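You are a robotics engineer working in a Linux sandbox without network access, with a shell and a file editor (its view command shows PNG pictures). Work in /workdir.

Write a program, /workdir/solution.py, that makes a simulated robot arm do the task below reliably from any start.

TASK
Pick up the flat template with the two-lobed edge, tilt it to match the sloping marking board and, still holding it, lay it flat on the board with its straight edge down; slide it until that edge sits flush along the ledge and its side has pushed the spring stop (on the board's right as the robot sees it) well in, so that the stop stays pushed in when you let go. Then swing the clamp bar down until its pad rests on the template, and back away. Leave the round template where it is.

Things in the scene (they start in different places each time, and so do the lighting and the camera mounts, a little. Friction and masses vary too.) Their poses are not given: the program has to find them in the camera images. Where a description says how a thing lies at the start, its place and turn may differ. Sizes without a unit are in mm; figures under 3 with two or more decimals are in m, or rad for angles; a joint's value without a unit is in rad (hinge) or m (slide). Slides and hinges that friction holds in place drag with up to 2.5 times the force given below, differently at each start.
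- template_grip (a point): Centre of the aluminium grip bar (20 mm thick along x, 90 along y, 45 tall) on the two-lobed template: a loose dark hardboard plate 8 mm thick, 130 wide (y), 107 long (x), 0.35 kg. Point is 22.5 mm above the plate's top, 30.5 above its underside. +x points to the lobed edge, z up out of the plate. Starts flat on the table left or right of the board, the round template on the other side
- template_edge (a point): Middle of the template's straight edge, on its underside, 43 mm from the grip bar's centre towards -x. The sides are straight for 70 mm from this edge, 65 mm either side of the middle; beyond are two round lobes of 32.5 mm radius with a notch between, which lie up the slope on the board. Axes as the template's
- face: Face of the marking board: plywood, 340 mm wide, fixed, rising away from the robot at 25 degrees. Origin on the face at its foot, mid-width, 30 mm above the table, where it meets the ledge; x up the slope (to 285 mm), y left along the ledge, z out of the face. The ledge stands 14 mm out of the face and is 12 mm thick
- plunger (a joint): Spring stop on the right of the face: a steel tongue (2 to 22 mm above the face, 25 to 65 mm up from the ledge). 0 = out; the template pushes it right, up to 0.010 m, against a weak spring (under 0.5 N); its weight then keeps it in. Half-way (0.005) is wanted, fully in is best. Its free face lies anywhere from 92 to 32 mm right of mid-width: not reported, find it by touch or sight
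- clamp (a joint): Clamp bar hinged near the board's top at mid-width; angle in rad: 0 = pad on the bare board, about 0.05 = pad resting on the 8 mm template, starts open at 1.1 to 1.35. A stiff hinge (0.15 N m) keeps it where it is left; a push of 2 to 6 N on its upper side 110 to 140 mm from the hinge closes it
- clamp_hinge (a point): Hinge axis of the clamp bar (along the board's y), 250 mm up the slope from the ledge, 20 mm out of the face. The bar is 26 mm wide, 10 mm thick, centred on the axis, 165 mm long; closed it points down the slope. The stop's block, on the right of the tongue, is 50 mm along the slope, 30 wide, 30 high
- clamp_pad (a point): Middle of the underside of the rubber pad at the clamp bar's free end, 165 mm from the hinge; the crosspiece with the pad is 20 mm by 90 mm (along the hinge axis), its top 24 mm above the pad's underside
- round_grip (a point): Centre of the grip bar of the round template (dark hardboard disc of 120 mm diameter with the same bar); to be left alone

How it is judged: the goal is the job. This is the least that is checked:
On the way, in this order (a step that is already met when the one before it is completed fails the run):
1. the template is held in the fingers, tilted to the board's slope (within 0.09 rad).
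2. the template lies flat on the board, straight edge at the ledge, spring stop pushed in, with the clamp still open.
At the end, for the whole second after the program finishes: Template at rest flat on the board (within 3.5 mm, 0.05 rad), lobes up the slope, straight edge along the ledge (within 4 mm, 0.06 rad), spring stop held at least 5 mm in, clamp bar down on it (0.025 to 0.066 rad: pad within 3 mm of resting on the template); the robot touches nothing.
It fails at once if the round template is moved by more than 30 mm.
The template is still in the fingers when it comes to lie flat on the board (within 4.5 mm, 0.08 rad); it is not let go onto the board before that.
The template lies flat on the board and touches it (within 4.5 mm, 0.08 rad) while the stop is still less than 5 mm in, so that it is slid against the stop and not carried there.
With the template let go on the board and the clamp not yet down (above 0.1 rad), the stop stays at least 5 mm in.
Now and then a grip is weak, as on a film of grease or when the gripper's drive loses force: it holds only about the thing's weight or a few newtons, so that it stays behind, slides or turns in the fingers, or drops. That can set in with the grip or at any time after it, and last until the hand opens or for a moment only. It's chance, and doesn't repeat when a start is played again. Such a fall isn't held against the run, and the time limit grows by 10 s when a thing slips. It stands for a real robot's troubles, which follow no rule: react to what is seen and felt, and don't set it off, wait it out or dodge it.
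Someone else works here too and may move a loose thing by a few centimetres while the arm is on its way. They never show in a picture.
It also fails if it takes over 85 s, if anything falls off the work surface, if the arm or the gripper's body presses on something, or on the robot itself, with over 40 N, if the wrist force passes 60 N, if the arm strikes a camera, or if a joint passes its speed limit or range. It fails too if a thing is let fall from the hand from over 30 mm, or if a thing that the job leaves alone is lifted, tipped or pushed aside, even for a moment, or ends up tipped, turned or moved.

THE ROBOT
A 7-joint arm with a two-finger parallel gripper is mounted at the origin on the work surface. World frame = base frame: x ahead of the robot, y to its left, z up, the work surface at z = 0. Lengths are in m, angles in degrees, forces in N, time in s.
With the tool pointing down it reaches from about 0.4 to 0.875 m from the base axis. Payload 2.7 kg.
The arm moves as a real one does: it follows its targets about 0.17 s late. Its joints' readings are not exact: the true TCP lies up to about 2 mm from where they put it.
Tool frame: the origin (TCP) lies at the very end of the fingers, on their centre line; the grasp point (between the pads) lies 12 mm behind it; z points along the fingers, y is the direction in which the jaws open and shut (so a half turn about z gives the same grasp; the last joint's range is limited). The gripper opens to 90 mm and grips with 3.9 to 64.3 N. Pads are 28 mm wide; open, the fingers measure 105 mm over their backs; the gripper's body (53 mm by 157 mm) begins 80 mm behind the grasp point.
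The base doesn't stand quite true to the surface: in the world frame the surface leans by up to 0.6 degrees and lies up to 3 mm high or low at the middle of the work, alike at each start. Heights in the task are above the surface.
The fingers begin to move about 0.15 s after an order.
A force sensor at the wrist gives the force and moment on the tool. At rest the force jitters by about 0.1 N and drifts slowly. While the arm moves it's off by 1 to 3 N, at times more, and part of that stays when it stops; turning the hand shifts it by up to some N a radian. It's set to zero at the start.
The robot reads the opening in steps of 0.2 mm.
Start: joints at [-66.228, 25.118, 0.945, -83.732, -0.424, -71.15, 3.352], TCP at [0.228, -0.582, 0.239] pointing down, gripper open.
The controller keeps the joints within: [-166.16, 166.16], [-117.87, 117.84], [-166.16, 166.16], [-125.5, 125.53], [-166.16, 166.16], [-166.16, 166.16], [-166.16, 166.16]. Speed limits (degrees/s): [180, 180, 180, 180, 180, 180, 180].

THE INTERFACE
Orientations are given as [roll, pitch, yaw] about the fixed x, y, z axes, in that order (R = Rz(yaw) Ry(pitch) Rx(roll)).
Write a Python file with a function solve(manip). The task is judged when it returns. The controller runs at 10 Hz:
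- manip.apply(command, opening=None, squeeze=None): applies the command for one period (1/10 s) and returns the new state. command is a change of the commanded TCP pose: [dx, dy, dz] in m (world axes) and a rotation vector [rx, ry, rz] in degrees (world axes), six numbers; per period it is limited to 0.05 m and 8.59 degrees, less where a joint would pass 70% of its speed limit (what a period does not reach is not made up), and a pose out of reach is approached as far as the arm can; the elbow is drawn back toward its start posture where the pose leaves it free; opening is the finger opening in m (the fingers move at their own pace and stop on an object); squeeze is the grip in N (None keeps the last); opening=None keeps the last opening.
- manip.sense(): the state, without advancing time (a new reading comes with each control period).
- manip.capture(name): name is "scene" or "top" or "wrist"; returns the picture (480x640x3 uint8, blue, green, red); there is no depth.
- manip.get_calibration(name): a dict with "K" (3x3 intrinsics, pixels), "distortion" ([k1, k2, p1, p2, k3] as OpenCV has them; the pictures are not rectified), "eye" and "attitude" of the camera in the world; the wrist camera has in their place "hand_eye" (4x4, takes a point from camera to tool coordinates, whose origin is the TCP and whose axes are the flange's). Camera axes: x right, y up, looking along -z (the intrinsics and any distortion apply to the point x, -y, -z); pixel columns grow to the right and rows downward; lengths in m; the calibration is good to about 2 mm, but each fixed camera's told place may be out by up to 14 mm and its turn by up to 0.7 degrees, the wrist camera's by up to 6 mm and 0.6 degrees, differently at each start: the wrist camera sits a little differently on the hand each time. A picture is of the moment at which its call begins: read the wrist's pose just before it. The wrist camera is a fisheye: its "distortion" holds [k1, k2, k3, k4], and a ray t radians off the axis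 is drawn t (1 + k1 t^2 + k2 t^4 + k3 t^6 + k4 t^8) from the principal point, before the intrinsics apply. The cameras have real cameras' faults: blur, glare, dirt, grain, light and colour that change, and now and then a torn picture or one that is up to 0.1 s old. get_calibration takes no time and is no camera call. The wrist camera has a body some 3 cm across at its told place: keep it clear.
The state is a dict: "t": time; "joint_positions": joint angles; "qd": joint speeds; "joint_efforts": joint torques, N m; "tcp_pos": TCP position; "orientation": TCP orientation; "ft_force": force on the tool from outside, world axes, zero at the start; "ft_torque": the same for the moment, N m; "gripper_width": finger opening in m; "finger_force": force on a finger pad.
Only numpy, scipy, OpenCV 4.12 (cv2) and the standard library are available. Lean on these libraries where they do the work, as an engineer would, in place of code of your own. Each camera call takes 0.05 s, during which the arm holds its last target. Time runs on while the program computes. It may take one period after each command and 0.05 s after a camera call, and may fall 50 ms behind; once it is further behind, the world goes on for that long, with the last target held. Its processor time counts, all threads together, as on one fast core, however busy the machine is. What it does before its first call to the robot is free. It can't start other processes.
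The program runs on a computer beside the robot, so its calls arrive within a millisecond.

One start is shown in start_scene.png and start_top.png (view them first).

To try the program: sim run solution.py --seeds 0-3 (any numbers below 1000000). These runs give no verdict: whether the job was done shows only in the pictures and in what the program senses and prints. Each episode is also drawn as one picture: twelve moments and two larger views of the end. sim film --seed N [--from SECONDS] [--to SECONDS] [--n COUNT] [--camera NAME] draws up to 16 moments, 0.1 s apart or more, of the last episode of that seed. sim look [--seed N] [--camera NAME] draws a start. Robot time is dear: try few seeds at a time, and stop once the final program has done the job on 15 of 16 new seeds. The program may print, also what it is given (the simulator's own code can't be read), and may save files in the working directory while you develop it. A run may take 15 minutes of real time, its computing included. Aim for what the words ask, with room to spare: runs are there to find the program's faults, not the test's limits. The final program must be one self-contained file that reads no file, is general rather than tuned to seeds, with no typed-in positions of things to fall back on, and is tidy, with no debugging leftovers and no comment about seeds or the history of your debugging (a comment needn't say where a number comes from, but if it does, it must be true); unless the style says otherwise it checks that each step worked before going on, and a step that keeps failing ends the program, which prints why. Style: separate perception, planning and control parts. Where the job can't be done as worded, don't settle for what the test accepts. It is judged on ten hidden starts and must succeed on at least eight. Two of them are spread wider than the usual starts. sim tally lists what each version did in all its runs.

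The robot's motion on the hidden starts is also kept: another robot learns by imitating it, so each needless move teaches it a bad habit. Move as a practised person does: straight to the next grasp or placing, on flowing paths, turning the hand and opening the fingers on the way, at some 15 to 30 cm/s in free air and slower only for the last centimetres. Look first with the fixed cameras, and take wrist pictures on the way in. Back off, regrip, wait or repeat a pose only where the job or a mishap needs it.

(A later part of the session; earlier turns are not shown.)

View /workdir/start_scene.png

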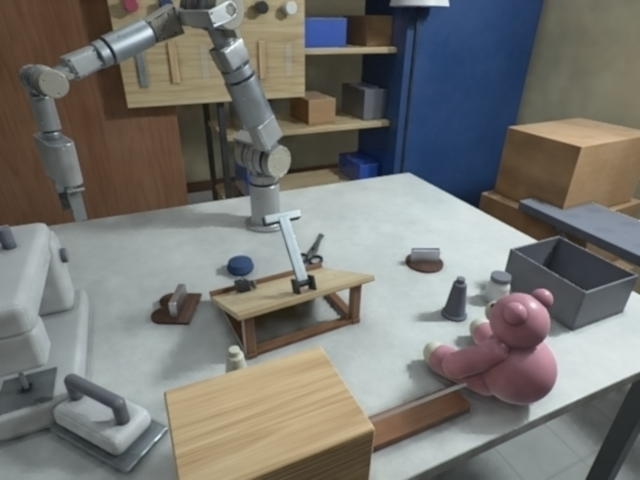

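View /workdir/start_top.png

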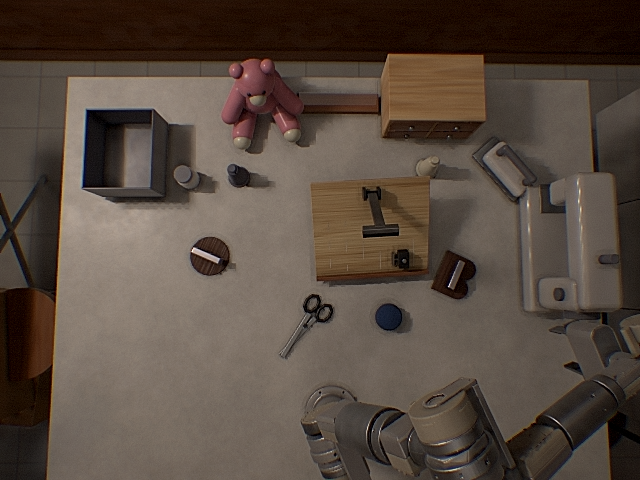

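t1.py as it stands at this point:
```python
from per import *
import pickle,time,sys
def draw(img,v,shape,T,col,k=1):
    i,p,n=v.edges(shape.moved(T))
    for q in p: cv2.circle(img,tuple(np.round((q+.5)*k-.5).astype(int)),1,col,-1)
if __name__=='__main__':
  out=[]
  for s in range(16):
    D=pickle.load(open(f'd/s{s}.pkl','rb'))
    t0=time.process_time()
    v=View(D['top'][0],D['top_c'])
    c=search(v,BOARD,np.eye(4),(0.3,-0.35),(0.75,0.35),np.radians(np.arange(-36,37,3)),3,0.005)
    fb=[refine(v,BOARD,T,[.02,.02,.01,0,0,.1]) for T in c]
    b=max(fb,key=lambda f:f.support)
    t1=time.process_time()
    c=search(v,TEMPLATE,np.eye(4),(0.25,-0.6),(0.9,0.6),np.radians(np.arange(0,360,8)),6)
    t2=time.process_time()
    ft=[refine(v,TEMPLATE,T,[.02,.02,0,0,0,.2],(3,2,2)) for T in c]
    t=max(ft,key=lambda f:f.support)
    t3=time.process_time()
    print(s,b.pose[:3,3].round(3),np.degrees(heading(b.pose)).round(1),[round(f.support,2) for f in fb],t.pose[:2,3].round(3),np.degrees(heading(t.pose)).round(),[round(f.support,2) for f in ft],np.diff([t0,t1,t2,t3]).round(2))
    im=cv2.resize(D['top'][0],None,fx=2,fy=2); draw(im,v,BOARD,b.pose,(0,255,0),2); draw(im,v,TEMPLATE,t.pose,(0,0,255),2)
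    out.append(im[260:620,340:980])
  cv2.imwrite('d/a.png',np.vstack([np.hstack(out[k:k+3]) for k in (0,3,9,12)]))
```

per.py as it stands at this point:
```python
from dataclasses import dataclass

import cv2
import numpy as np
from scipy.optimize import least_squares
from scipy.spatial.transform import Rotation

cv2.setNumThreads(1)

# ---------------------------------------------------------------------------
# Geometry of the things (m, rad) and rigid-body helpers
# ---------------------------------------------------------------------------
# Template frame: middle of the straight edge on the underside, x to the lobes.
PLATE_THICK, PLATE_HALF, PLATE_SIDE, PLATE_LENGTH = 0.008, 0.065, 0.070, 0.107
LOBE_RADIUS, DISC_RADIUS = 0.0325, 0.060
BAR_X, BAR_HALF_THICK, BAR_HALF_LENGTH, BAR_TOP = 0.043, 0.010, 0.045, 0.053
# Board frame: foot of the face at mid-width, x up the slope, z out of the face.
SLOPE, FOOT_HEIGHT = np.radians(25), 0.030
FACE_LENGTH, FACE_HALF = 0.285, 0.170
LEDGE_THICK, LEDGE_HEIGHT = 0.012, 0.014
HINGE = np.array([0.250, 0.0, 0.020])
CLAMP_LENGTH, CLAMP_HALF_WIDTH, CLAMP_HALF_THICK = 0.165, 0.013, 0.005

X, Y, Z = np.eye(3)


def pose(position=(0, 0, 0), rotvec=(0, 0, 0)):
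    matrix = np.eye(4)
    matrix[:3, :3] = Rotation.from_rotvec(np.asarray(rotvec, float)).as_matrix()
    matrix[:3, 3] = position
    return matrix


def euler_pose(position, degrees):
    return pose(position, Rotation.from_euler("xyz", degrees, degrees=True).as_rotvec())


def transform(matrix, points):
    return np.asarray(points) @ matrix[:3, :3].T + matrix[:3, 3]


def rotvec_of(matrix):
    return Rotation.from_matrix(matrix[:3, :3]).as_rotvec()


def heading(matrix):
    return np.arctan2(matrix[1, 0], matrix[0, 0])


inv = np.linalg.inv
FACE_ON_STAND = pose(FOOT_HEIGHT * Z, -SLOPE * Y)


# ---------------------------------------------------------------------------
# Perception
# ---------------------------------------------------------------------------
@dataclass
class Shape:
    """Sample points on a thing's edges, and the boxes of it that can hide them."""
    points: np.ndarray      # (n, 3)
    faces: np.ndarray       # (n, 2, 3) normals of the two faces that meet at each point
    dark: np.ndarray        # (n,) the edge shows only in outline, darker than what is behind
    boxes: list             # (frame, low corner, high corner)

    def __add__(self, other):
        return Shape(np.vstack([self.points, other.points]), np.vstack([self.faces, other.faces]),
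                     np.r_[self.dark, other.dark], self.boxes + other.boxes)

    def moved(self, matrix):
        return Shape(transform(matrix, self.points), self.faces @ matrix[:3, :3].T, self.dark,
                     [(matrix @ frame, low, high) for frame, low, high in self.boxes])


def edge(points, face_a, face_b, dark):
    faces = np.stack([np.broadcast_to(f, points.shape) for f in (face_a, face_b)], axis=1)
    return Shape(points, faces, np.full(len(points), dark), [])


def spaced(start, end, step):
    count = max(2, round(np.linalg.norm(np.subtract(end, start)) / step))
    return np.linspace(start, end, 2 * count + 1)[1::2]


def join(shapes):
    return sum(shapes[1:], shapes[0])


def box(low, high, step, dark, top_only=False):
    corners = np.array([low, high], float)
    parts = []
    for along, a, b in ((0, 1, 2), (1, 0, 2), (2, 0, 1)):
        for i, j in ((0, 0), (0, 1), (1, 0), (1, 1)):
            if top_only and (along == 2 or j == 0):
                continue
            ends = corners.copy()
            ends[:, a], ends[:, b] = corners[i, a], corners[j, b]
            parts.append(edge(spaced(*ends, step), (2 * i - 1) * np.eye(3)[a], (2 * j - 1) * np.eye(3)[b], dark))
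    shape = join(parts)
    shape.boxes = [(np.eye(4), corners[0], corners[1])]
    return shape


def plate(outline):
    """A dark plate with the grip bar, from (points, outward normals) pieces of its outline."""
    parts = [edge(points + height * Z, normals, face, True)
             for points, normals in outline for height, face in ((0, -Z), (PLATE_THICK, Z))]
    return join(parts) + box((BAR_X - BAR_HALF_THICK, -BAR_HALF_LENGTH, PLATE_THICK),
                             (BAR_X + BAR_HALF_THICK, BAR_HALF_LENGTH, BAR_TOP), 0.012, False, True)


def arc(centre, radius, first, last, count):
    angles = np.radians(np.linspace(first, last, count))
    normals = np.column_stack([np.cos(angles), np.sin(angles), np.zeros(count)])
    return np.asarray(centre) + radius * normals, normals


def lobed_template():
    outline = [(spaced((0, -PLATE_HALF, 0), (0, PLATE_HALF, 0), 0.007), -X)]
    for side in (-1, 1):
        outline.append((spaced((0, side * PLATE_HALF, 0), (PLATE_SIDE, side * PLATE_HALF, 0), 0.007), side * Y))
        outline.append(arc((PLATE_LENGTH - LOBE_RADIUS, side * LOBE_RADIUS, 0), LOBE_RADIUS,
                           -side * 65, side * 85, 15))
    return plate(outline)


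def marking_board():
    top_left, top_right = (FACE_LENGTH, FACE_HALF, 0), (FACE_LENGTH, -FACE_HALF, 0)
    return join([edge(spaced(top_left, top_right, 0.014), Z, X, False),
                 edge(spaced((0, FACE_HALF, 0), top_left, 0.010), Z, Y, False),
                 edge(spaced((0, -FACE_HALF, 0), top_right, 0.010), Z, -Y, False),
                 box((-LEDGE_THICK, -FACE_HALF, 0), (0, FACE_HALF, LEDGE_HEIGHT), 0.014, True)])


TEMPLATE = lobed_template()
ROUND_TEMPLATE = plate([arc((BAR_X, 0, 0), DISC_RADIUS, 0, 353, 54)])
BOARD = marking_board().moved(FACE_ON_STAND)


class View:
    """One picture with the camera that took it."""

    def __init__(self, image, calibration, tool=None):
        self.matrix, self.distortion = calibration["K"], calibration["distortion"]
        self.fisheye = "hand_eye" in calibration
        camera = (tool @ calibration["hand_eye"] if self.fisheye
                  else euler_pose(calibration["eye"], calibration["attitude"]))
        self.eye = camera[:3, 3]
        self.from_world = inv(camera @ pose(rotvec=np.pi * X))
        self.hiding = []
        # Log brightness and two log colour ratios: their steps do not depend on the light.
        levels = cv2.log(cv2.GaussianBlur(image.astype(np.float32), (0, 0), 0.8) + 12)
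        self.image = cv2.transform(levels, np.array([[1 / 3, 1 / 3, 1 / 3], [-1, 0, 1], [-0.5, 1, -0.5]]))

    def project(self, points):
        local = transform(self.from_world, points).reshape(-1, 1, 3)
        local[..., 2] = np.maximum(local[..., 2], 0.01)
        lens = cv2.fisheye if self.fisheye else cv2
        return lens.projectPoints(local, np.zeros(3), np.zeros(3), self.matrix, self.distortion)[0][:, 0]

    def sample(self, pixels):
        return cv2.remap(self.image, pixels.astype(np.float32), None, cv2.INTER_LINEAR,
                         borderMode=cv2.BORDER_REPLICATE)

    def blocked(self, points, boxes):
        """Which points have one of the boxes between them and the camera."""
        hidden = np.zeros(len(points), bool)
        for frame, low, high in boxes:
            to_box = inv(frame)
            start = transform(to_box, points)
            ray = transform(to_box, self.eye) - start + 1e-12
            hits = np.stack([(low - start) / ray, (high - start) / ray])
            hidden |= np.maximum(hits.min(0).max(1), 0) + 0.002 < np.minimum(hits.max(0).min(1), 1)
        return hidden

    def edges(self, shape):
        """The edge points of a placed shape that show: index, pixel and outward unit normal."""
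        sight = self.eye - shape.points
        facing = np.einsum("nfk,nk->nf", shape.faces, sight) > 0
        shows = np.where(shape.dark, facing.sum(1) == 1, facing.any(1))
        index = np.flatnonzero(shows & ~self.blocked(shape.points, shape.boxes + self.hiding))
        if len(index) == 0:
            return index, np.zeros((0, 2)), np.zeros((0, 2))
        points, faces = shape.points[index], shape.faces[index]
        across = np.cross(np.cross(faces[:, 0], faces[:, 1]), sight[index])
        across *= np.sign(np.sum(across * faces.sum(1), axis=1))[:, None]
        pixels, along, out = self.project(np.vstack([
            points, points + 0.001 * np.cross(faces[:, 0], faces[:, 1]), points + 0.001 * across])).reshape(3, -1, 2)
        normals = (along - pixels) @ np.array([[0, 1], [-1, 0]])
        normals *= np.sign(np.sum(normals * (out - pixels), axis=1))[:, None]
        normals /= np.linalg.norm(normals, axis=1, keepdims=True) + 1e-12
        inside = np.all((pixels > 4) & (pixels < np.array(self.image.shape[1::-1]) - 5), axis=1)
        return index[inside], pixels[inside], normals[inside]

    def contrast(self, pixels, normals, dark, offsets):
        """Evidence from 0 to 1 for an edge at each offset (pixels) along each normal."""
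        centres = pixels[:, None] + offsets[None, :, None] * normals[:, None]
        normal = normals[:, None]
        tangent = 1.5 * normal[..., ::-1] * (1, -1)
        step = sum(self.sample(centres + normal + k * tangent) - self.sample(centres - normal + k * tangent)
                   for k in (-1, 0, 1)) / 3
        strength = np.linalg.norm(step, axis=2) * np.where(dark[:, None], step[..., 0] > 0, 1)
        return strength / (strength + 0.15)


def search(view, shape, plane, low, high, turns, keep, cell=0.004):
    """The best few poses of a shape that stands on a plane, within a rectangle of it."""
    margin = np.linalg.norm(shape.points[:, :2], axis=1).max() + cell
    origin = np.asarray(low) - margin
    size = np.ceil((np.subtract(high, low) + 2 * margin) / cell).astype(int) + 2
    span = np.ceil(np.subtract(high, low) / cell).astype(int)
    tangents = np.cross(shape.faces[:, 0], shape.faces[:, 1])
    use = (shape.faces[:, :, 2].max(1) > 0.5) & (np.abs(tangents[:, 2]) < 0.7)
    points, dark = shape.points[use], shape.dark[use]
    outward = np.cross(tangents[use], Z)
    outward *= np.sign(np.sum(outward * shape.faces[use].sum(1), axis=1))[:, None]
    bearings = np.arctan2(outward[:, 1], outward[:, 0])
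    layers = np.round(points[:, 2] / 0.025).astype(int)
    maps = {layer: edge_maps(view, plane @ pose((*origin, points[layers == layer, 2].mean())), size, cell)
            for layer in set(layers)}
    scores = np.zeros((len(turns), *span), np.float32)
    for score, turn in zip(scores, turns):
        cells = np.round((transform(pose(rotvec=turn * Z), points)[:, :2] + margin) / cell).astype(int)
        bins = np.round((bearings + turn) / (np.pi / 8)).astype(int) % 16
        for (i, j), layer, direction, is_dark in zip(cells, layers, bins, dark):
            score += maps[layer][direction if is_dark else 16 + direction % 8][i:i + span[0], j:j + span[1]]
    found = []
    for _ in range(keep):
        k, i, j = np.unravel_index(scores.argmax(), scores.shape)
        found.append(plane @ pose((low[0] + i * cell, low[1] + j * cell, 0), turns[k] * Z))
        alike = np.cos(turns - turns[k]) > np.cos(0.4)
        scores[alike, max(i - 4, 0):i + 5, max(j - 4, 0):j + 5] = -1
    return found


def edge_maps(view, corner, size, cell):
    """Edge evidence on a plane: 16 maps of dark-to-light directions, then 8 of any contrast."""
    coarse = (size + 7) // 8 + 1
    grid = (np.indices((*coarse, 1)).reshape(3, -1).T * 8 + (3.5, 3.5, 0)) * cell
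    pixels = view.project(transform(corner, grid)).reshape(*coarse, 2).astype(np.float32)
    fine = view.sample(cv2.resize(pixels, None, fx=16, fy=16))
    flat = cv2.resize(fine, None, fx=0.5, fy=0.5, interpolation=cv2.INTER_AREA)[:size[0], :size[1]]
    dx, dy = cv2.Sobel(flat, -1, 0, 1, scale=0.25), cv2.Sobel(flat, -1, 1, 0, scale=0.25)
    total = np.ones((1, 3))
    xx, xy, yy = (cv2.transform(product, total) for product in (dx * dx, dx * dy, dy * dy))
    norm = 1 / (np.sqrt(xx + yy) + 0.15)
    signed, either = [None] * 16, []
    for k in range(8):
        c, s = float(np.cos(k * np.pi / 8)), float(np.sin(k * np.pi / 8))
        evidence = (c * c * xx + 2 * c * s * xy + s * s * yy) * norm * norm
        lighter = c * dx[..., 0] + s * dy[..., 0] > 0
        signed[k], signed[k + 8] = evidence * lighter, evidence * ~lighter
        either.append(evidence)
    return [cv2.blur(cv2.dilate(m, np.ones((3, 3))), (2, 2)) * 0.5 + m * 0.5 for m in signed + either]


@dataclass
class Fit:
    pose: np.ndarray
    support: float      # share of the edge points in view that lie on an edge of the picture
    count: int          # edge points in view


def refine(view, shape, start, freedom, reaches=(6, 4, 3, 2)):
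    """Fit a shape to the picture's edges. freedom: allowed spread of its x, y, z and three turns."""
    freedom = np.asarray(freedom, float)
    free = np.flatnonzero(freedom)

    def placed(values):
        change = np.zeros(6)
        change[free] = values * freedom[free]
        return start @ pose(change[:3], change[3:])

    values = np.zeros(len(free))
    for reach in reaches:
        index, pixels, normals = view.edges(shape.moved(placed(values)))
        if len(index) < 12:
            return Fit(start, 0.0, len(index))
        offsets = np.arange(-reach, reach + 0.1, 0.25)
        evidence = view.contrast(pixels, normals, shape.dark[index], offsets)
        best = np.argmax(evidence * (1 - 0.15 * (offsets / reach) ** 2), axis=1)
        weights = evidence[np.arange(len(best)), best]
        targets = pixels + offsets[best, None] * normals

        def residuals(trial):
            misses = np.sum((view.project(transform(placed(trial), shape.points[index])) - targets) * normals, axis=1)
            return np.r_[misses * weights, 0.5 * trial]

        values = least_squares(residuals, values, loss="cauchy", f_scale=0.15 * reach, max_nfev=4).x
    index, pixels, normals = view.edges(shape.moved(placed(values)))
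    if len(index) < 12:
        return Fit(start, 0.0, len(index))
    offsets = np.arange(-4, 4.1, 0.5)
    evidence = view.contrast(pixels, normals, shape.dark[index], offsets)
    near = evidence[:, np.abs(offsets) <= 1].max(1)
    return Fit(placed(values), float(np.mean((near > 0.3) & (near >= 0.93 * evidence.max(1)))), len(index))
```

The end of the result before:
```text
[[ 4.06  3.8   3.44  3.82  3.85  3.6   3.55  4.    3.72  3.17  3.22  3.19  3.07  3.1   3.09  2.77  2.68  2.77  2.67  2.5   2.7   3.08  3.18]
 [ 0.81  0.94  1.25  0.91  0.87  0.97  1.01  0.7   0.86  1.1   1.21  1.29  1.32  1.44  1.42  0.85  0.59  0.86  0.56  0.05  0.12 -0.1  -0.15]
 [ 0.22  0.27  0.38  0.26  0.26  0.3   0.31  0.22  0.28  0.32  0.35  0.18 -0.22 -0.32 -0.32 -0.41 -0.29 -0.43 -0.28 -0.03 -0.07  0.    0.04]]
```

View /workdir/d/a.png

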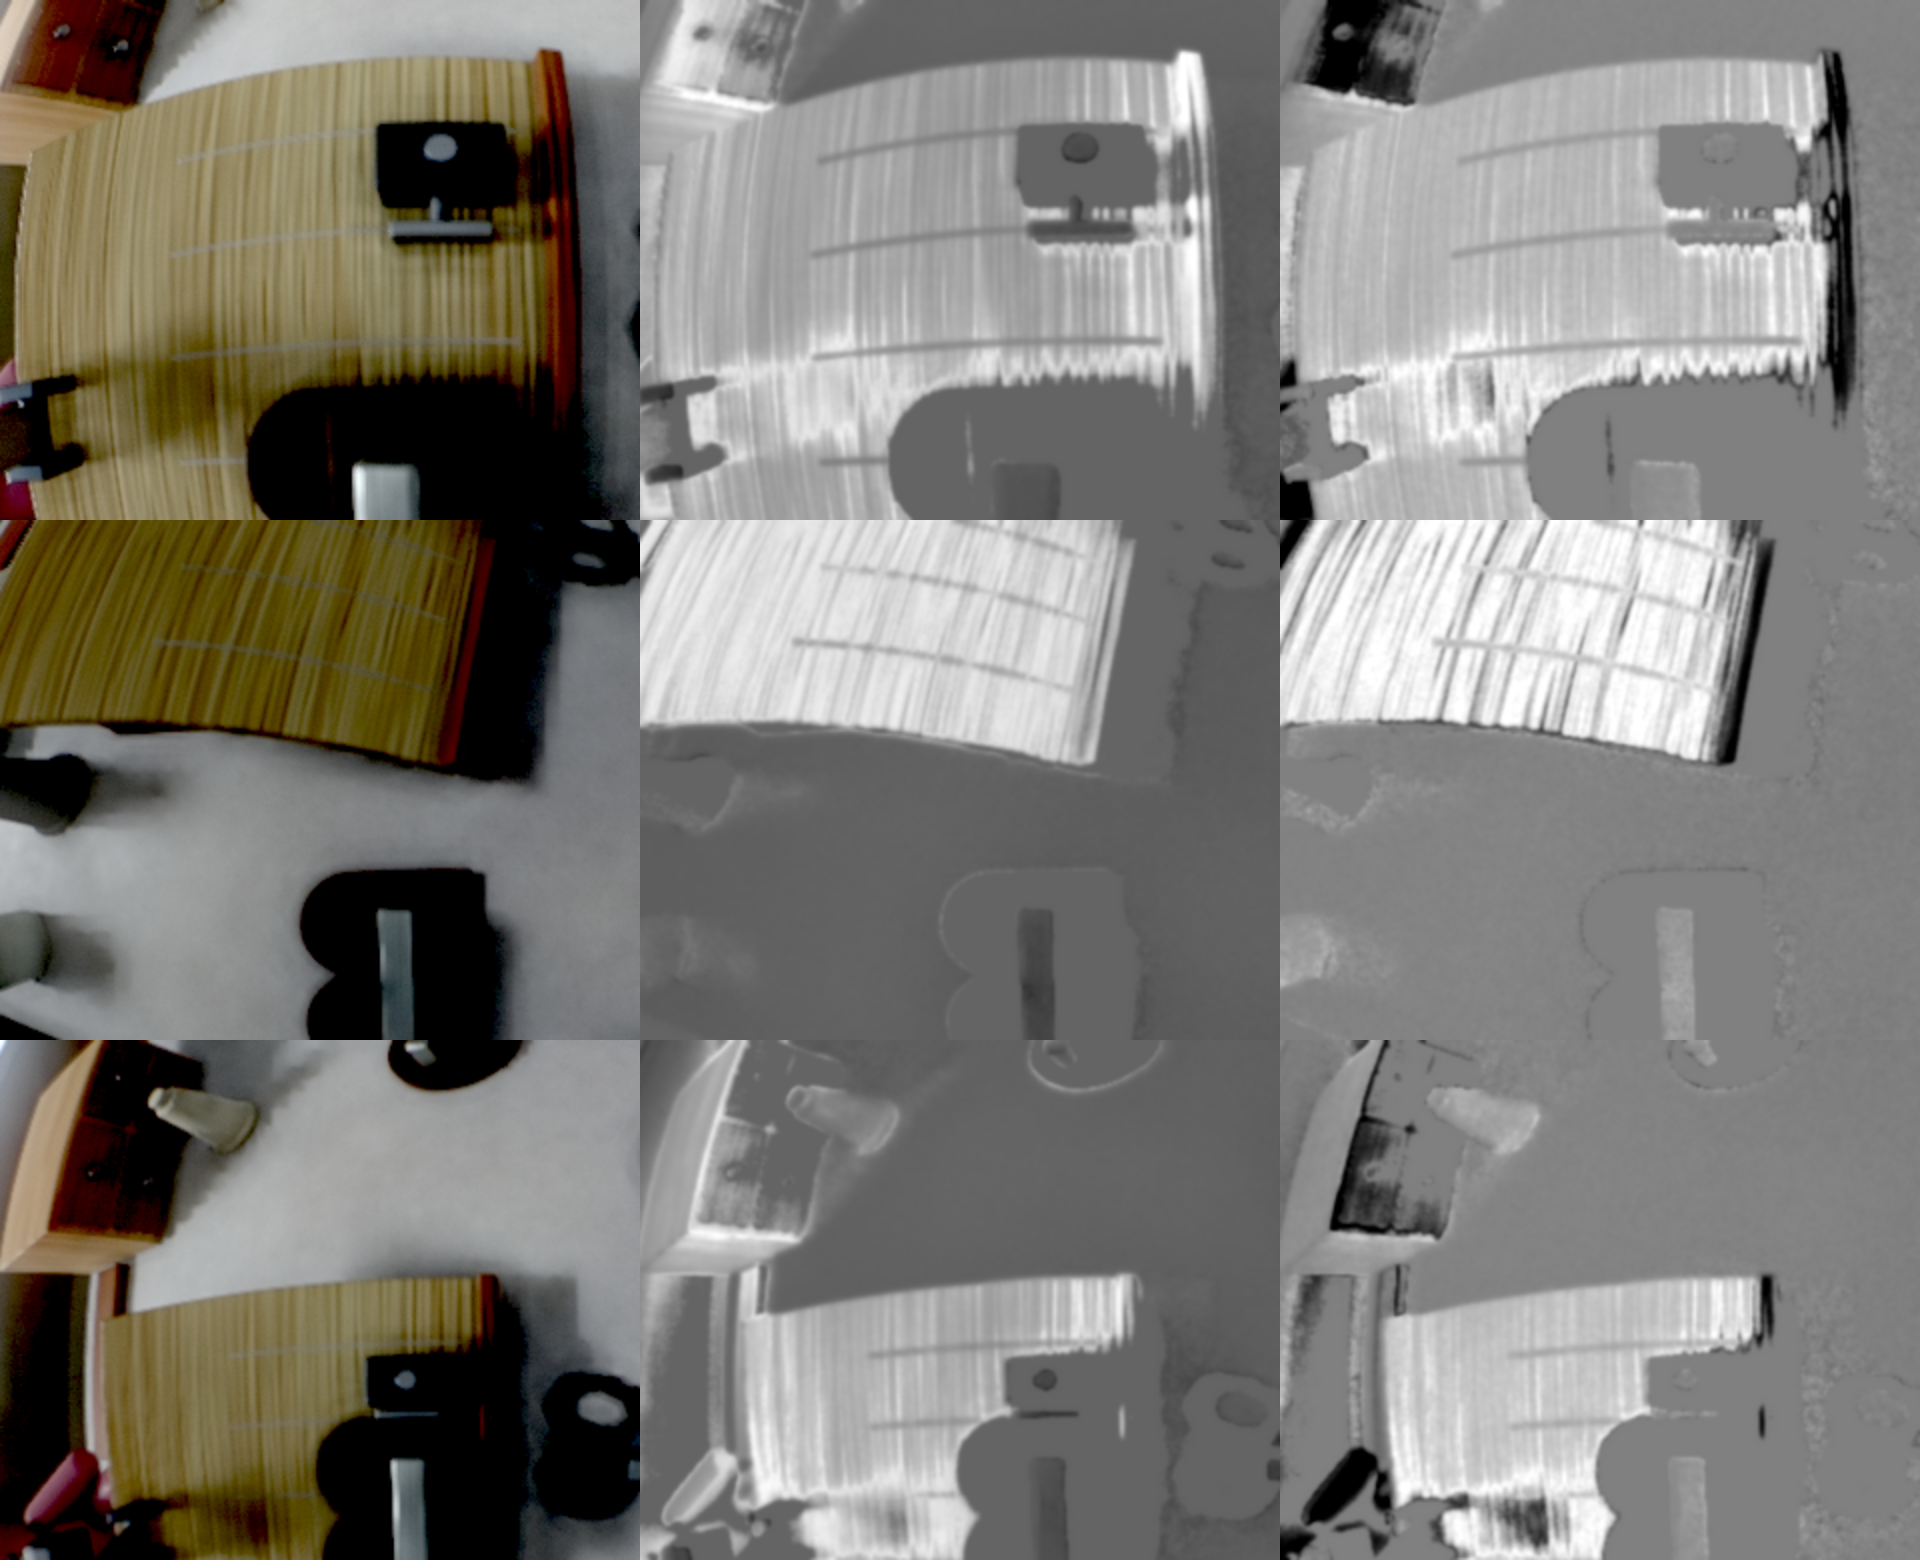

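```bash
cd /workdir; python3 - <<'E'
s=open('per.py').read()
a=s.index('@dataclass\nclass Shape'); 
head=s[:a]
body='''# Each kind of edge is sought in its own mix of log blue, green and red, which rises
# from the inside of the thing to the outside whatever the light.
DARK, WOOD, LEDGE, STEEL, SHINY = range(5)
CUE_MIXES = np.array([[1 / 3, 1 / 3, 1 / 3],    # DARK: the hardboard on anything else
                      [1.3, 0.0, -1.3],         # WOOD: the warm board on the grey table
                      [-0.8, 2.1, -1.1],        # LEDGE: the reddish ledge on the plywood
                      [-0.8, 0.4, 0.9]])        # STEEL: grey or black metal on the plywood
# SHINY edges (the grip bar) use the first mix and may be lighter on either side.


@dataclass
class Shape:
    """Sample points on a thing's edges, and the boxes of it that can hide them."""
    points: np.ndarray      # (n, 3)
    faces: np.ndarray       # (n, 2, 3) normals of the two faces that meet at each point
    cues: np.ndarray        # (n,) kind of edge
    boxes: list             # (frame, low corner, high corner)

    def __add__(self, other):
        return Shape(np.vstack([self.points, other.points]), np.vstack([self.faces, other.faces]),
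                     np.r_[self.cues, other.cues], self.boxes + other.boxes)

    def moved(self, matrix):
        return Shape(transform(matrix, self.points), self.faces @ matrix[:3, :3].T, self.cues,
                     [(matrix @ frame, low, high) for frame, low, high in self.boxes])


def edge(points, face_a, face_b, cue):
    faces = np.stack([np.broadcast_to(f, points.shape) for f in (face_a, face_b)], axis=1)
    return Shape(points, faces, np.full(len(points), cue), [])


def spaced(start, end, step):
    count = max(2, round(np.linalg.norm(np.subtract(end, start)) / step))
    return np.linspace(start, end, 2 * count + 1)[1::2]


def join(shapes):
    return sum(shapes[1:], shapes[0])


def box(low, high, step, cue, top_only=False):
    corners = np.array([low, high], float)
    parts = []
    for along, a, b in ((0, 1, 2), (1, 0, 2), (2, 0, 1)):
        for i, j in ((0, 0), (0, 1), (1, 0), (1, 1)):
            if top_only and (along == 2 or j == 0):
                continue
            ends = corners.copy()
            ends[:, a], ends[:, b] = corners[i, a], corners[j, b]
            parts.append(edge(spaced(*ends, step), (2 * i - 1) * np.eye(3)[a], (2 * j - 1) * np.eye(3)[b], cue))
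    shape = join(parts)
    shape.boxes = [(np.eye(4), corners[0], corners[1])]
    return shape


def lobed_template():
    outline = [(spaced((0, -PLATE_HALF, 0), (0, PLATE_HALF, 0), 0.007), -X)]
    for side in (-1, 1):
        angles = side * np.radians(np.linspace(-65, 85, 15))
        normals = np.column_stack([np.cos(angles), np.sin(angles), 0 * angles])
        outline += [(spaced((0, side * PLATE_HALF, 0), (PLATE_SIDE, side * PLATE_HALF, 0), 0.007), side * Y),
                    (LOBE_RADIUS * (normals + side * Y - X) + PLATE_LENGTH * X, normals)]
    plate = [edge(points + height * Z, normals, face, DARK)
             for points, normals in outline for height, face in ((0, -Z), (PLATE_THICK, Z))]
    shape = join(plate) + box((BAR_X - BAR_HALF_THICK, -BAR_HALF_LENGTH, PLATE_THICK),
                              (BAR_X + BAR_HALF_THICK, BAR_HALF_LENGTH, BAR_TOP), 0.012, SHINY, True)
    shape.boxes.append((np.eye(4), np.array([0, -PLATE_HALF, 0]), np.array([PLATE_SIDE, PLATE_HALF, PLATE_THICK])))
    return shape


def marking_board():
    top_left, top_right = (FACE_LENGTH, FACE_HALF, 0), (FACE_LENGTH, -FACE_HALF, 0)
    ledge = box((-LEDGE_THICK, -FACE_HALF, 0), (0, FACE_HALF, LEDGE_HEIGHT), 0.012, WOOD)
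    ledge.cues[ledge.points[:, 0] > -1e-6] = LEDGE
    return join([edge(spaced(top_left, top_right, 0.014), Z, X, WOOD),
                 edge(spaced((0, FACE_HALF, 0), top_left, 0.010), Z, Y, WOOD),
                 edge(spaced((0, -FACE_HALF, 0), top_right, 0.010), Z, -Y, WOOD), ledge])


TEMPLATE = lobed_template()
BOARD = marking_board().moved(FACE_ON_STAND)
BLOCK = box((0.020, -0.030, 0), (0.070, 0, 0.030), 0.005, STEEL)
TONGUE = box((0.025, -0.004, 0.002), (0.065, 0, 0.022), 0.005, STEEL)
CLAMP = (box((-CLAMP_LENGTH + 0.010, -CLAMP_HALF_WIDTH, -CLAMP_HALF_THICK),
             (-0.020, CLAMP_HALF_WIDTH, CLAMP_HALF_THICK), 0.015, STEEL)
         + box((-CLAMP_LENGTH - 0.010, -0.045, -0.020), (-CLAMP_LENGTH + 0.010, 0.045, 0.004), 0.007, STEEL))

'''
rest=s[s.index('class View:'):]
rest=rest.replace('''        # Log brightness and two log colour ratios: their steps do not depend on the light.
''','').replace("np.array([[1 / 3, 1 / 3, 1 / 3], [-1, 0, 1], [-0.5, 1, -0.5]])","CUE_MIXES")
rest=rest.replace("np.where(shape.dark, facing.sum(1) == 1, facing.any(1))","np.where(shape.cues == SHINY, facing.any(1), facing.sum(1) == 1)")
rest=rest.replace("normals, dark, offsets","normals, cues, offsets").replace("shape.dark[index]","shape.cues[index]")
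rest=rest.replace("""        strength = np.linalg.norm(step, axis=2) * np.where(dark[:, None], step[..., 0] > 0, 1)
""","""        step = step[np.arange(len(cues)), :, cues % SHINY]
        strength = np.where(cues[:, None] == SHINY, np.abs(step), np.maximum(step, 0))
""")
rest=rest.replace("points, dark = shape.points[use], shape.dark[use]","points, cues = shape.points[use], shape.cues[use]")
rest=rest.replace("""    maps = {layer: edge_maps(view, plane @ pose((*origin, points[layers == layer, 2].mean())), size, cell)
            for layer in set(layers)}
""","""    maps = {}
    for layer in set(layers):
        flat = rectified(view, plane @ pose((*origin, points[layers == layer, 2].mean())), size, cell)
        for cue in set(cues[layers == layer]):
            maps[layer, cue] = edge_maps(flat[..., cue % SHINY], cue == SHINY)
""").replace("layer, direction, is_dark in zip(cells, layers, bins, dark)","layer, cue, direction in zip(cells, layers, cues, bins)").replace("maps[layer][direction if is_dark else 16 + direction % 8]","maps[layer, cue][direction]")
a=rest.index("def edge_maps"); b=rest.index("@dataclass\nclass Fit")
rest=rest[:a]+'''def rectified(view, corner, size, cell):
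    """The picture as it falls on a plane, rows along the plane's x and columns along its y."""
    coarse = (size + 7) // 8 + 1
    grid = (np.indices((*coarse, 1)).reshape(3, -1).T * 8 + (3.5, 3.5, 0)) * cell
    pixels = view.project(transform(corner, grid)).reshape(*coarse, 2).astype(np.float32)
    fine = view.sample(cv2.resize(pixels, None, fx=16, fy=16))
    return cv2.resize(fine, None, fx=0.5, fy=0.5, interpolation=cv2.INTER_AREA)[:size[0], :size[1]]


def edge_maps(flat, either_sign):
    """Evidence for an edge in each of 16 directions, spread over the neighbouring cells."""
    dx, dy = cv2.Sobel(flat, -1, 0, 1, scale=0.25), cv2.Sobel(flat, -1, 1, 0, scale=0.25)
    norm = 1 / (cv2.magnitude(dx, dy) + 0.15)
    maps = []
    for angle in np.arange(16) * np.pi / 8:
        along = (float(np.cos(angle)) * dx + float(np.sin(angle)) * dy) * norm
        evidence = np.square(along if either_sign else np.maximum(along, 0))
        maps.append(evidence + cv2.dilate(evidence, np.ones((3, 3))))
    return maps


'''+rest[b:]
open('per.py','w').write(head+body+rest)
t=open('t2.py').read()
t=t.replace("    t1=time","    if 16<=i<28: v.hiding+=TEMPLATE.moved(T@nom).boxes\n    t1=time").replace("    if i<16","    v.hiding=v.hiding[:3]\n    if 21<i: print('      block',[(round(f.support,2),d(fb.pose@FACE_ON_STAND,f.pose)[:3]) for f in (refine(v,BLOCK,fb.pose@FACE_ON_STAND@pose((0,-.095,0)),[.005,.01,0,0,0,0],(10,6,3,2)),refine(v,TONGUE,fb.pose@FACE_ON_STAND@pose((0,-.074,0)),[.005,.01,0,0,0,0],(8,6,3,2)))])\n    if i<16")
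open('t2.py','w').write(t)
E
export OMP_NUM_THREADS=1; python3 t1.py; python3 t2.py
```

View /workdir/d/a.png

```text
0 [0.512 0.056 0.011] -5.8 [0.96, 0.96, 0.47] [ 0.506 -0.222] -121.0 [1.0, 0.67, 1.0, 0.63, 1.0, 0.61] [0.11 0.07 0.05]
1 [ 0.426  0.118 -0.014] 5.5 [0.96, 0.96, 0.96] [0.357 0.403] 15.0 [1.0, 0.69, 0.58, 1.0, 0.47, 0.99] [0.12 0.06 0.05]
2 [ 0.439 -0.107  0.019] -4.6 [0.96, 0.96, 0.96] [ 0.475 -0.36 ] -12.0 [1.0, 0.73, 1.0, 0.54, 0.61, 0.48] [0.1  0.07 0.05]
3 [ 0.46  -0.033  0.008] 1.3 [0.99, 0.99, 0.99] [ 0.554 -0.42 ] 97.0 [1.0, 0.7, 0.58, 1.0, 1.0, 0.71] [0.1  0.06 0.05]
4 [ 0.493 -0.035 -0.005] -5.3 [0.98, 0.98, 0.98] [0.475 0.315] -107.0 [0.99, 0.67, 0.46, 0.51, 0.45, 0.44] [0.09 0.06 0.05]
5 [ 0.495  0.126 -0.012] -2.9 [0.93, 0.93, 0.93] [ 0.369 -0.233] -9.0 [1.0, 0.7, 1.0, 1.0, 0.6, 0.47] [0.09 0.06 0.05]
6 [0.444 0.049 0.003] -0.8 [0.98, 0.52, 0.98] [ 0.549 -0.185] -126.0 [0.99, 0.75, 0.99, 0.66, 0.99, 0.53] [0.11 0.06 0.05]
7 [0.482 0.042 0.005] -2.6 [0.97, 0.97, 0.97] [0.575 0.414] -157.0 [1.0, 0.75, 0.42, 1.0, 0.39, 0.55] [0.1  0.06 0.05]
8 [0.455 0.008 0.007] 3.1 [0.97, 0.97, 0.5] [ 0.405 -0.415] 73.0 [1.0, 0.73, 1.0, 1.0, 0.57, 0.61] [0.09 0.06 0.05]
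9 [0.466 0.014 0.007] 3.0 [0.97, 0.97, 0.97] [ 0.545 -0.202] -79.0 [1.0, 0.75, 1.0, 0.58, 1.0, 0.6] [0.09 0.06 0.05]
10 [0.502 0.015 0.005] -4.4 [0.97, 0.97, 0.43] [0.407 0.336] 16.0 [1.0, 0.73, 1.0, 0.45, 0.4, 0.47] [0.11 0.06 0.05]
11 [0.462 0.043 0.002] -5.0 [0.98, 0.98, 0.98] [0.426 0.262] 179.0 [0.97, 0.78, 0.38, 0.43, 0.42, 0.39] [0.1  0.06 0.05]
12 [ 0.43   0.142 -0.006] -3.9 [0.93, 0.93, 0.93] [0.478 0.402] 18.0 [1.0, 0.69, 0.66, 1.0, 1.0, 0.46] [0.1  0.06 0.05]
13 [0.485 0.035 0.009] -2.6 [1.0, 1.0, 1.0] [0.448 0.351] 114.0 [1.0, 0.67, 0.44, 0.54, 0.4, 0.42] [0.1  0.06 0.05]
14 [ 0.464 -0.123  0.001] 4.0 [0.98, 0.97, 0.58] [ 0.427 -0.421] 74.0 [1.0, 0.7, 1.0, 0.7, 0.66, 0.99] [0.11 0.06 0.05]
15 [ 0.447 -0.034  0.001] -5.1 [0.98, 0.98, 0.43] [0.452 0.206] 110.0 [1.0, 0.67, 1.0, 0.43, 0.47, 0.56] [0.1  0.06 0.05]
0 appr B 0.00 0 [ 13.4   3.  -11.8   1.1] 0.00 [ 13.4   3.  -11.8   0.5  -0.    1.1] T 0.00 0 [-60. -60.   0.   0.   0. -24.] [ 7.7 14.3  1.   5.1]
1 appr B 0.00 1 [ 13.4   8.  -11.8  -1.6] 0.00 [ 13.4   8.  -11.8  -0.7  -0.   -1.6] T 0.00 0 [ 56. -60.   0.   0.   0.  -8.] [ 5.4 11.6  1.3  4.2]
2 appr B 0.00 3 [-4.7  3.  -3.3 -0.2] 0.00 [-4.7  3.  -3.3 -0.1 -0.  -0.2] T 0.00 0 [-60. -60.   0.   0.   0. -24.] [ 3.9 11.5  1.4  4.1]
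3 appr B 0.00 7 [-4.8 -2.  -3.3  1.1] 0.00 [-4.8 -2.  -3.3  0.5 -0.   1.1] T 0.00 0 [-60. -60.   0.   0.   0. -24.] [ 4.3 12.8  1.5  4.5]
4 appr B 0.63 30 [ 26.5  24.4 -37.5  -6.7] 0.65 [ 27.2  24.9 -39.3  -3.2   0.   -6.7] T 0.00 0 [-60. -60.   0.   0.   0. -24.] [ 3.2 12.7 25.7  4.4]
5 appr B 0.62 37 [-17.9   5.4  20.5  -0.4] 0.55 [-17.    6.   20.7  -0.2  -0.   -0.8] T 0.00 0 [-60. -60.   0.   0.   0. -24.] [ 3.3 11.9 25.5  4.7]
6 appr B 0.67 98 [  4.4  12.9 -20.8   0.7] 0.71 [  4.7   9.5 -22.5   0.8  -0.    1.3] T 0.00 0 [-56.   0.   0.   0.   0.  -8.] [ 3.2 14.1 31.3  4.9]
7 appr B 0.65 137 [  9.5  18.7 -17.1   0.6] 0.62 [  9.5  19.8 -17.1  -1.    0.1   0.8] T 0.65 23 [  3.7 -32.6  -0.4   0.    0.    8.9] [ 3.5 17.9 33.3 12.4]
8 appr B 0.68 123 [  0.9  -2.4 -14.2   1.3] 0.69 [  2.   -2.2 -12.2   0.7   1.3   1.3] T 0.74 70 [-1.2  0.9 -1.7  0.   0.   0.3] [ 3.1 14.9 34.7 25.1]
9 appr B 0.66 73 [  2.8  -3.5 -20.5   0.2] 0.66 [  2.8  -3.8 -21.1   0.1  -0.    0.4] T 0.80 89 [-0.2  0.2 -0.3  0.   0.   0.5] [ 3.4 11.5 27.5 26.6]
10 appr B 0.60 60 [  5.6   1.  -13.9   0.3] 0.59 [  5.2   1.  -14.8   0.6   0.    0.1] T 0.79 89 [ 0.4  0.1 -1.5  0.   0.   0.1] [ 3.5 12.4 27.2 29.4]
11 appr B 0.80 44 [  7.   -4.1 -11.9   0.5] 0.80 [  7.   -4.1 -11.9   0.2  -0.1   0.5] T 0.76 86 [ 0.1  0.   0.1  0.   0.  -0. ] [ 3.9 15.9 26.9 25.6]
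12 down B 0.83 41 [  6.9  -3.9 -11.5   0.4] 0.83 [  6.6  -3.9 -12.    0.2  -0.1   0.3] T 0.72 85 [-0.1 -0.1  0.   0.   0.   0. ] [ 4.1 16.3 27.3 27.3]
13 down B 0.91 34 [ 7.6 -2.9 -9.   0.3] 0.97 [  0.3  -7.8 -25.   -0.7  -5.7   0.8] T 0.63 68 [-0.6 -0.4  0.9  0.   0.   0.1] [ 3.6 13.3 26.1 27. ]
14 down B 0.79 29 [ 6.9 -2.3 -6.7 -0.4] 0.86 [  5.1  -3.8 -11.8  -0.   -1.3   0.1] T 0.63 43 [-1.2 -0.   2.5  0.   0.  -0.2] [ 3.8 16.8 24.5 26.2]
15 down B 0.85 27 [ 7.4 -3.2 -7.5  0.3] 0.93 [  1.6  -7.  -18.6   0.2  -3.2   0.3] T 0.58 43 [-1.9 -0.8  2.4  0.   0.   0.1] [ 4.6 22.1 25.6 22.9]
16 close B 0.85 27 [ 8.2 -2.7 -7.5  0.4] 0.93 [  1.8  -6.3 -18.8   0.2  -3.4   0.3] T 0.67 54 [ 3.7  0.7  2.6 -1.3  0.  -0.5] [ 3.8 16.3 25.7 11.6]
17 lift B 0.81 32 [ 7.1 -2.6 -6.6 -0.2] 0.91 [  2.9  -6.2 -16.5  -0.9  -3.7   0.8] T 0.72 53 [ 4.3  1.   0.8 -1.2 -0.  -0.2] [ 4.2 14.  25.6 10.7]
18 lift B 0.67 48 [  6.3  -3.2 -10.2   0.3] 0.67 [  6.4  -3.4 -10.    0.1  -0.    0.4] T 0.89 53 [ 4.9  1.1 -1.4 -1.   0.   0.1] [ 3.2 18.5 29.3 10.8]
19 lift B 0.60 53 [  5.6  -3.2 -11.5   0.2] 0.60 [  5.5  -3.2 -11.6   0.1  -0.    0.2] T 0.89 53 [ 4.9  1.1 -1.3 -1.1  0.   0.1] [ 4.4 13.6 26.5 10.8]
20 carry B 0.62 58 [  6.1  -1.6 -10.9   0.3] 0.62 [  6.2  -1.7 -10.8   0.   -0.    0.4] T 0.91 53 [ 4.8  1.1 -1.5 -1.2 -0.   0.1] [ 3.2 18.  32.  10.5]
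21 carry B 0.64 98 [  2.6  -1.1 -10.7   1.8] 0.62 [  2.6  -0.9 -10.9   1.3   0.1   1.7] T 0.81 53 [ 4.9  0.  -1.3 -1.8 -0.   0.5] [ 3.3 16.7 31.  10.2]
      block [(0.75, array([ -3. , -84.5,  -0. ])), (0.71, array([ -4.3, -66.4,  -0. ]))]
22 carry B 0.79 109 [ 1.1 -5.  -6.5  0.5] 0.78 [ 1.  -4.2 -6.7 -0.5  0.1  0.6] T 0.92 53 [ 4.8  0.2 -0.7 -1.1  0.   0.4] [ 3.1 14.4 33.6 26.8]
      block [(0.75, array([ -3.1, -84.3,   0. ])), (0.71, array([ -4. , -66.8,   0. ]))]
23 carry B 0.79 105 [ 1.1 -4.1 -6.   0.4] 0.81 [ 1.1 -2.9 -5.9 -0.7  0.2  0.5] T 0.94 53 [ 4.7  0.1 -0.6 -1.2  0.   0.4] [ 3.6 18.4 33.1 26.3]
      block [(0.75, array([ -2.1, -84.7,   0. ])), (0.75, array([ -3. , -67.4,  -0. ]))]
24 carry B 0.59 97 [ 0.2 -3.2 -4.9  0.2] 0.61 [ 1.6 -0.4 -4.5 -1.2  0.6 -0.1] T 0.56 54 [ 4.2 -1.   1.2 -1.5  0.   0.7] [ 4.4 20.4 35.4 27.2]
      block [(0.73, array([ -2.2, -84.8,  -0. ])), (0.71, array([ -3.5, -66.5,   0. ]))]
25 face B 0.60 98 [ 1.5 -3.5 -6.4 -0.4] 0.63 [ 2.5 -0.2 -4.1 -1.2  0.9 -0.3] T 0.67 54 [ 3.7 -2.2  3.  -1.8 -0.   0.9] [ 3.7 19.6 34.4 26.2]
      block [(0.75, array([ -1.5, -84.7,  -0. ])), (0.61, array([ -2.8, -66.6,  -0. ]))]
26 ledge B 0.64 89 [ 0.1 -3.5 -5.6  0.2] 0.64 [ 0.3 -2.1 -5.6 -0.6  0.1  0.2] T 0.61 54 [ 4.2 -1.3  0.8 -1.2  0.   1. ] [ 3.5 16.3 32.7 27.6]
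      block [(0.39, array([ -2.5, -91.5,   0. ])), (0.43, array([ -2.9, -72.6,   0. ]))]
27 stop B 0.68 72 [ 0.  -3.  -5.8  0.5] 0.70 [ 1.5 -0.8 -1.9 -0.5  1.2  0.2] T 0.60 53 [ 5.9  1.3 -2.3 -0.5 -0.   0.2] [ 3.2 12.7 33.2 26.7]
      block [(0.36, array([  1.6, -92.5,  -0. ])), (0.43, array([  1.5, -72.3,  -0. ]))]
28 open B 0.67 72 [-4.9 -1.4 -1.8  0.4] 0.67 [-4.5 -0.7 -1.8 -0.4  0.2  0.4] T 0.70 43 [ -2.3 -12.4   0.4  -0.2  -0.    0.4] [ 3.4 21.6 31.4 26.3]
      block [(0.36, array([ -2.1, -91.8,  -0. ])), (0.43, array([ -2.2, -70.7,  -0. ]))]
29 open B 0.59 76 [-1.1 -3.6 -5.6  0.8] 0.55 [-0.9 -3.2 -6.9 -0.5  0.1  0.8] T 0.70 47 [ -2.6 -13.1   2.3  -0.5  -0.    0.8] [ 3.6 14.2 28.  26.5]
      block [(0.2, array([ -2.3, -84.7,  -0. ])), (0.43, array([ -8.8, -74.6,   0. ]))]
30 open B 0.53 83 [-17.7  -4.4   3.6   1.4] 0.48 [-17.6  -4.4   5.    1.3   0.1   1.3] T 0.67 82 [ -0.9 -13.3   8.5  -1.   -0.    0.4] [ 3.4 17.9 30.  27.4]
      block [(0.56, array([  9.3, -86.9,   0. ])), (0.32, array([-10.2, -77.3,   0. ]))]
31 open B 0.64 83 [-15.1  -0.5  13.1   1.4] 0.64 [-15.   -0.5  13.1   0.6   0.    1.4] T 0.70 89 [ -1.1 -13.1   2.   -0.9  -0.    0.7] [ 5.4 17.4 31.6 27.5]
```

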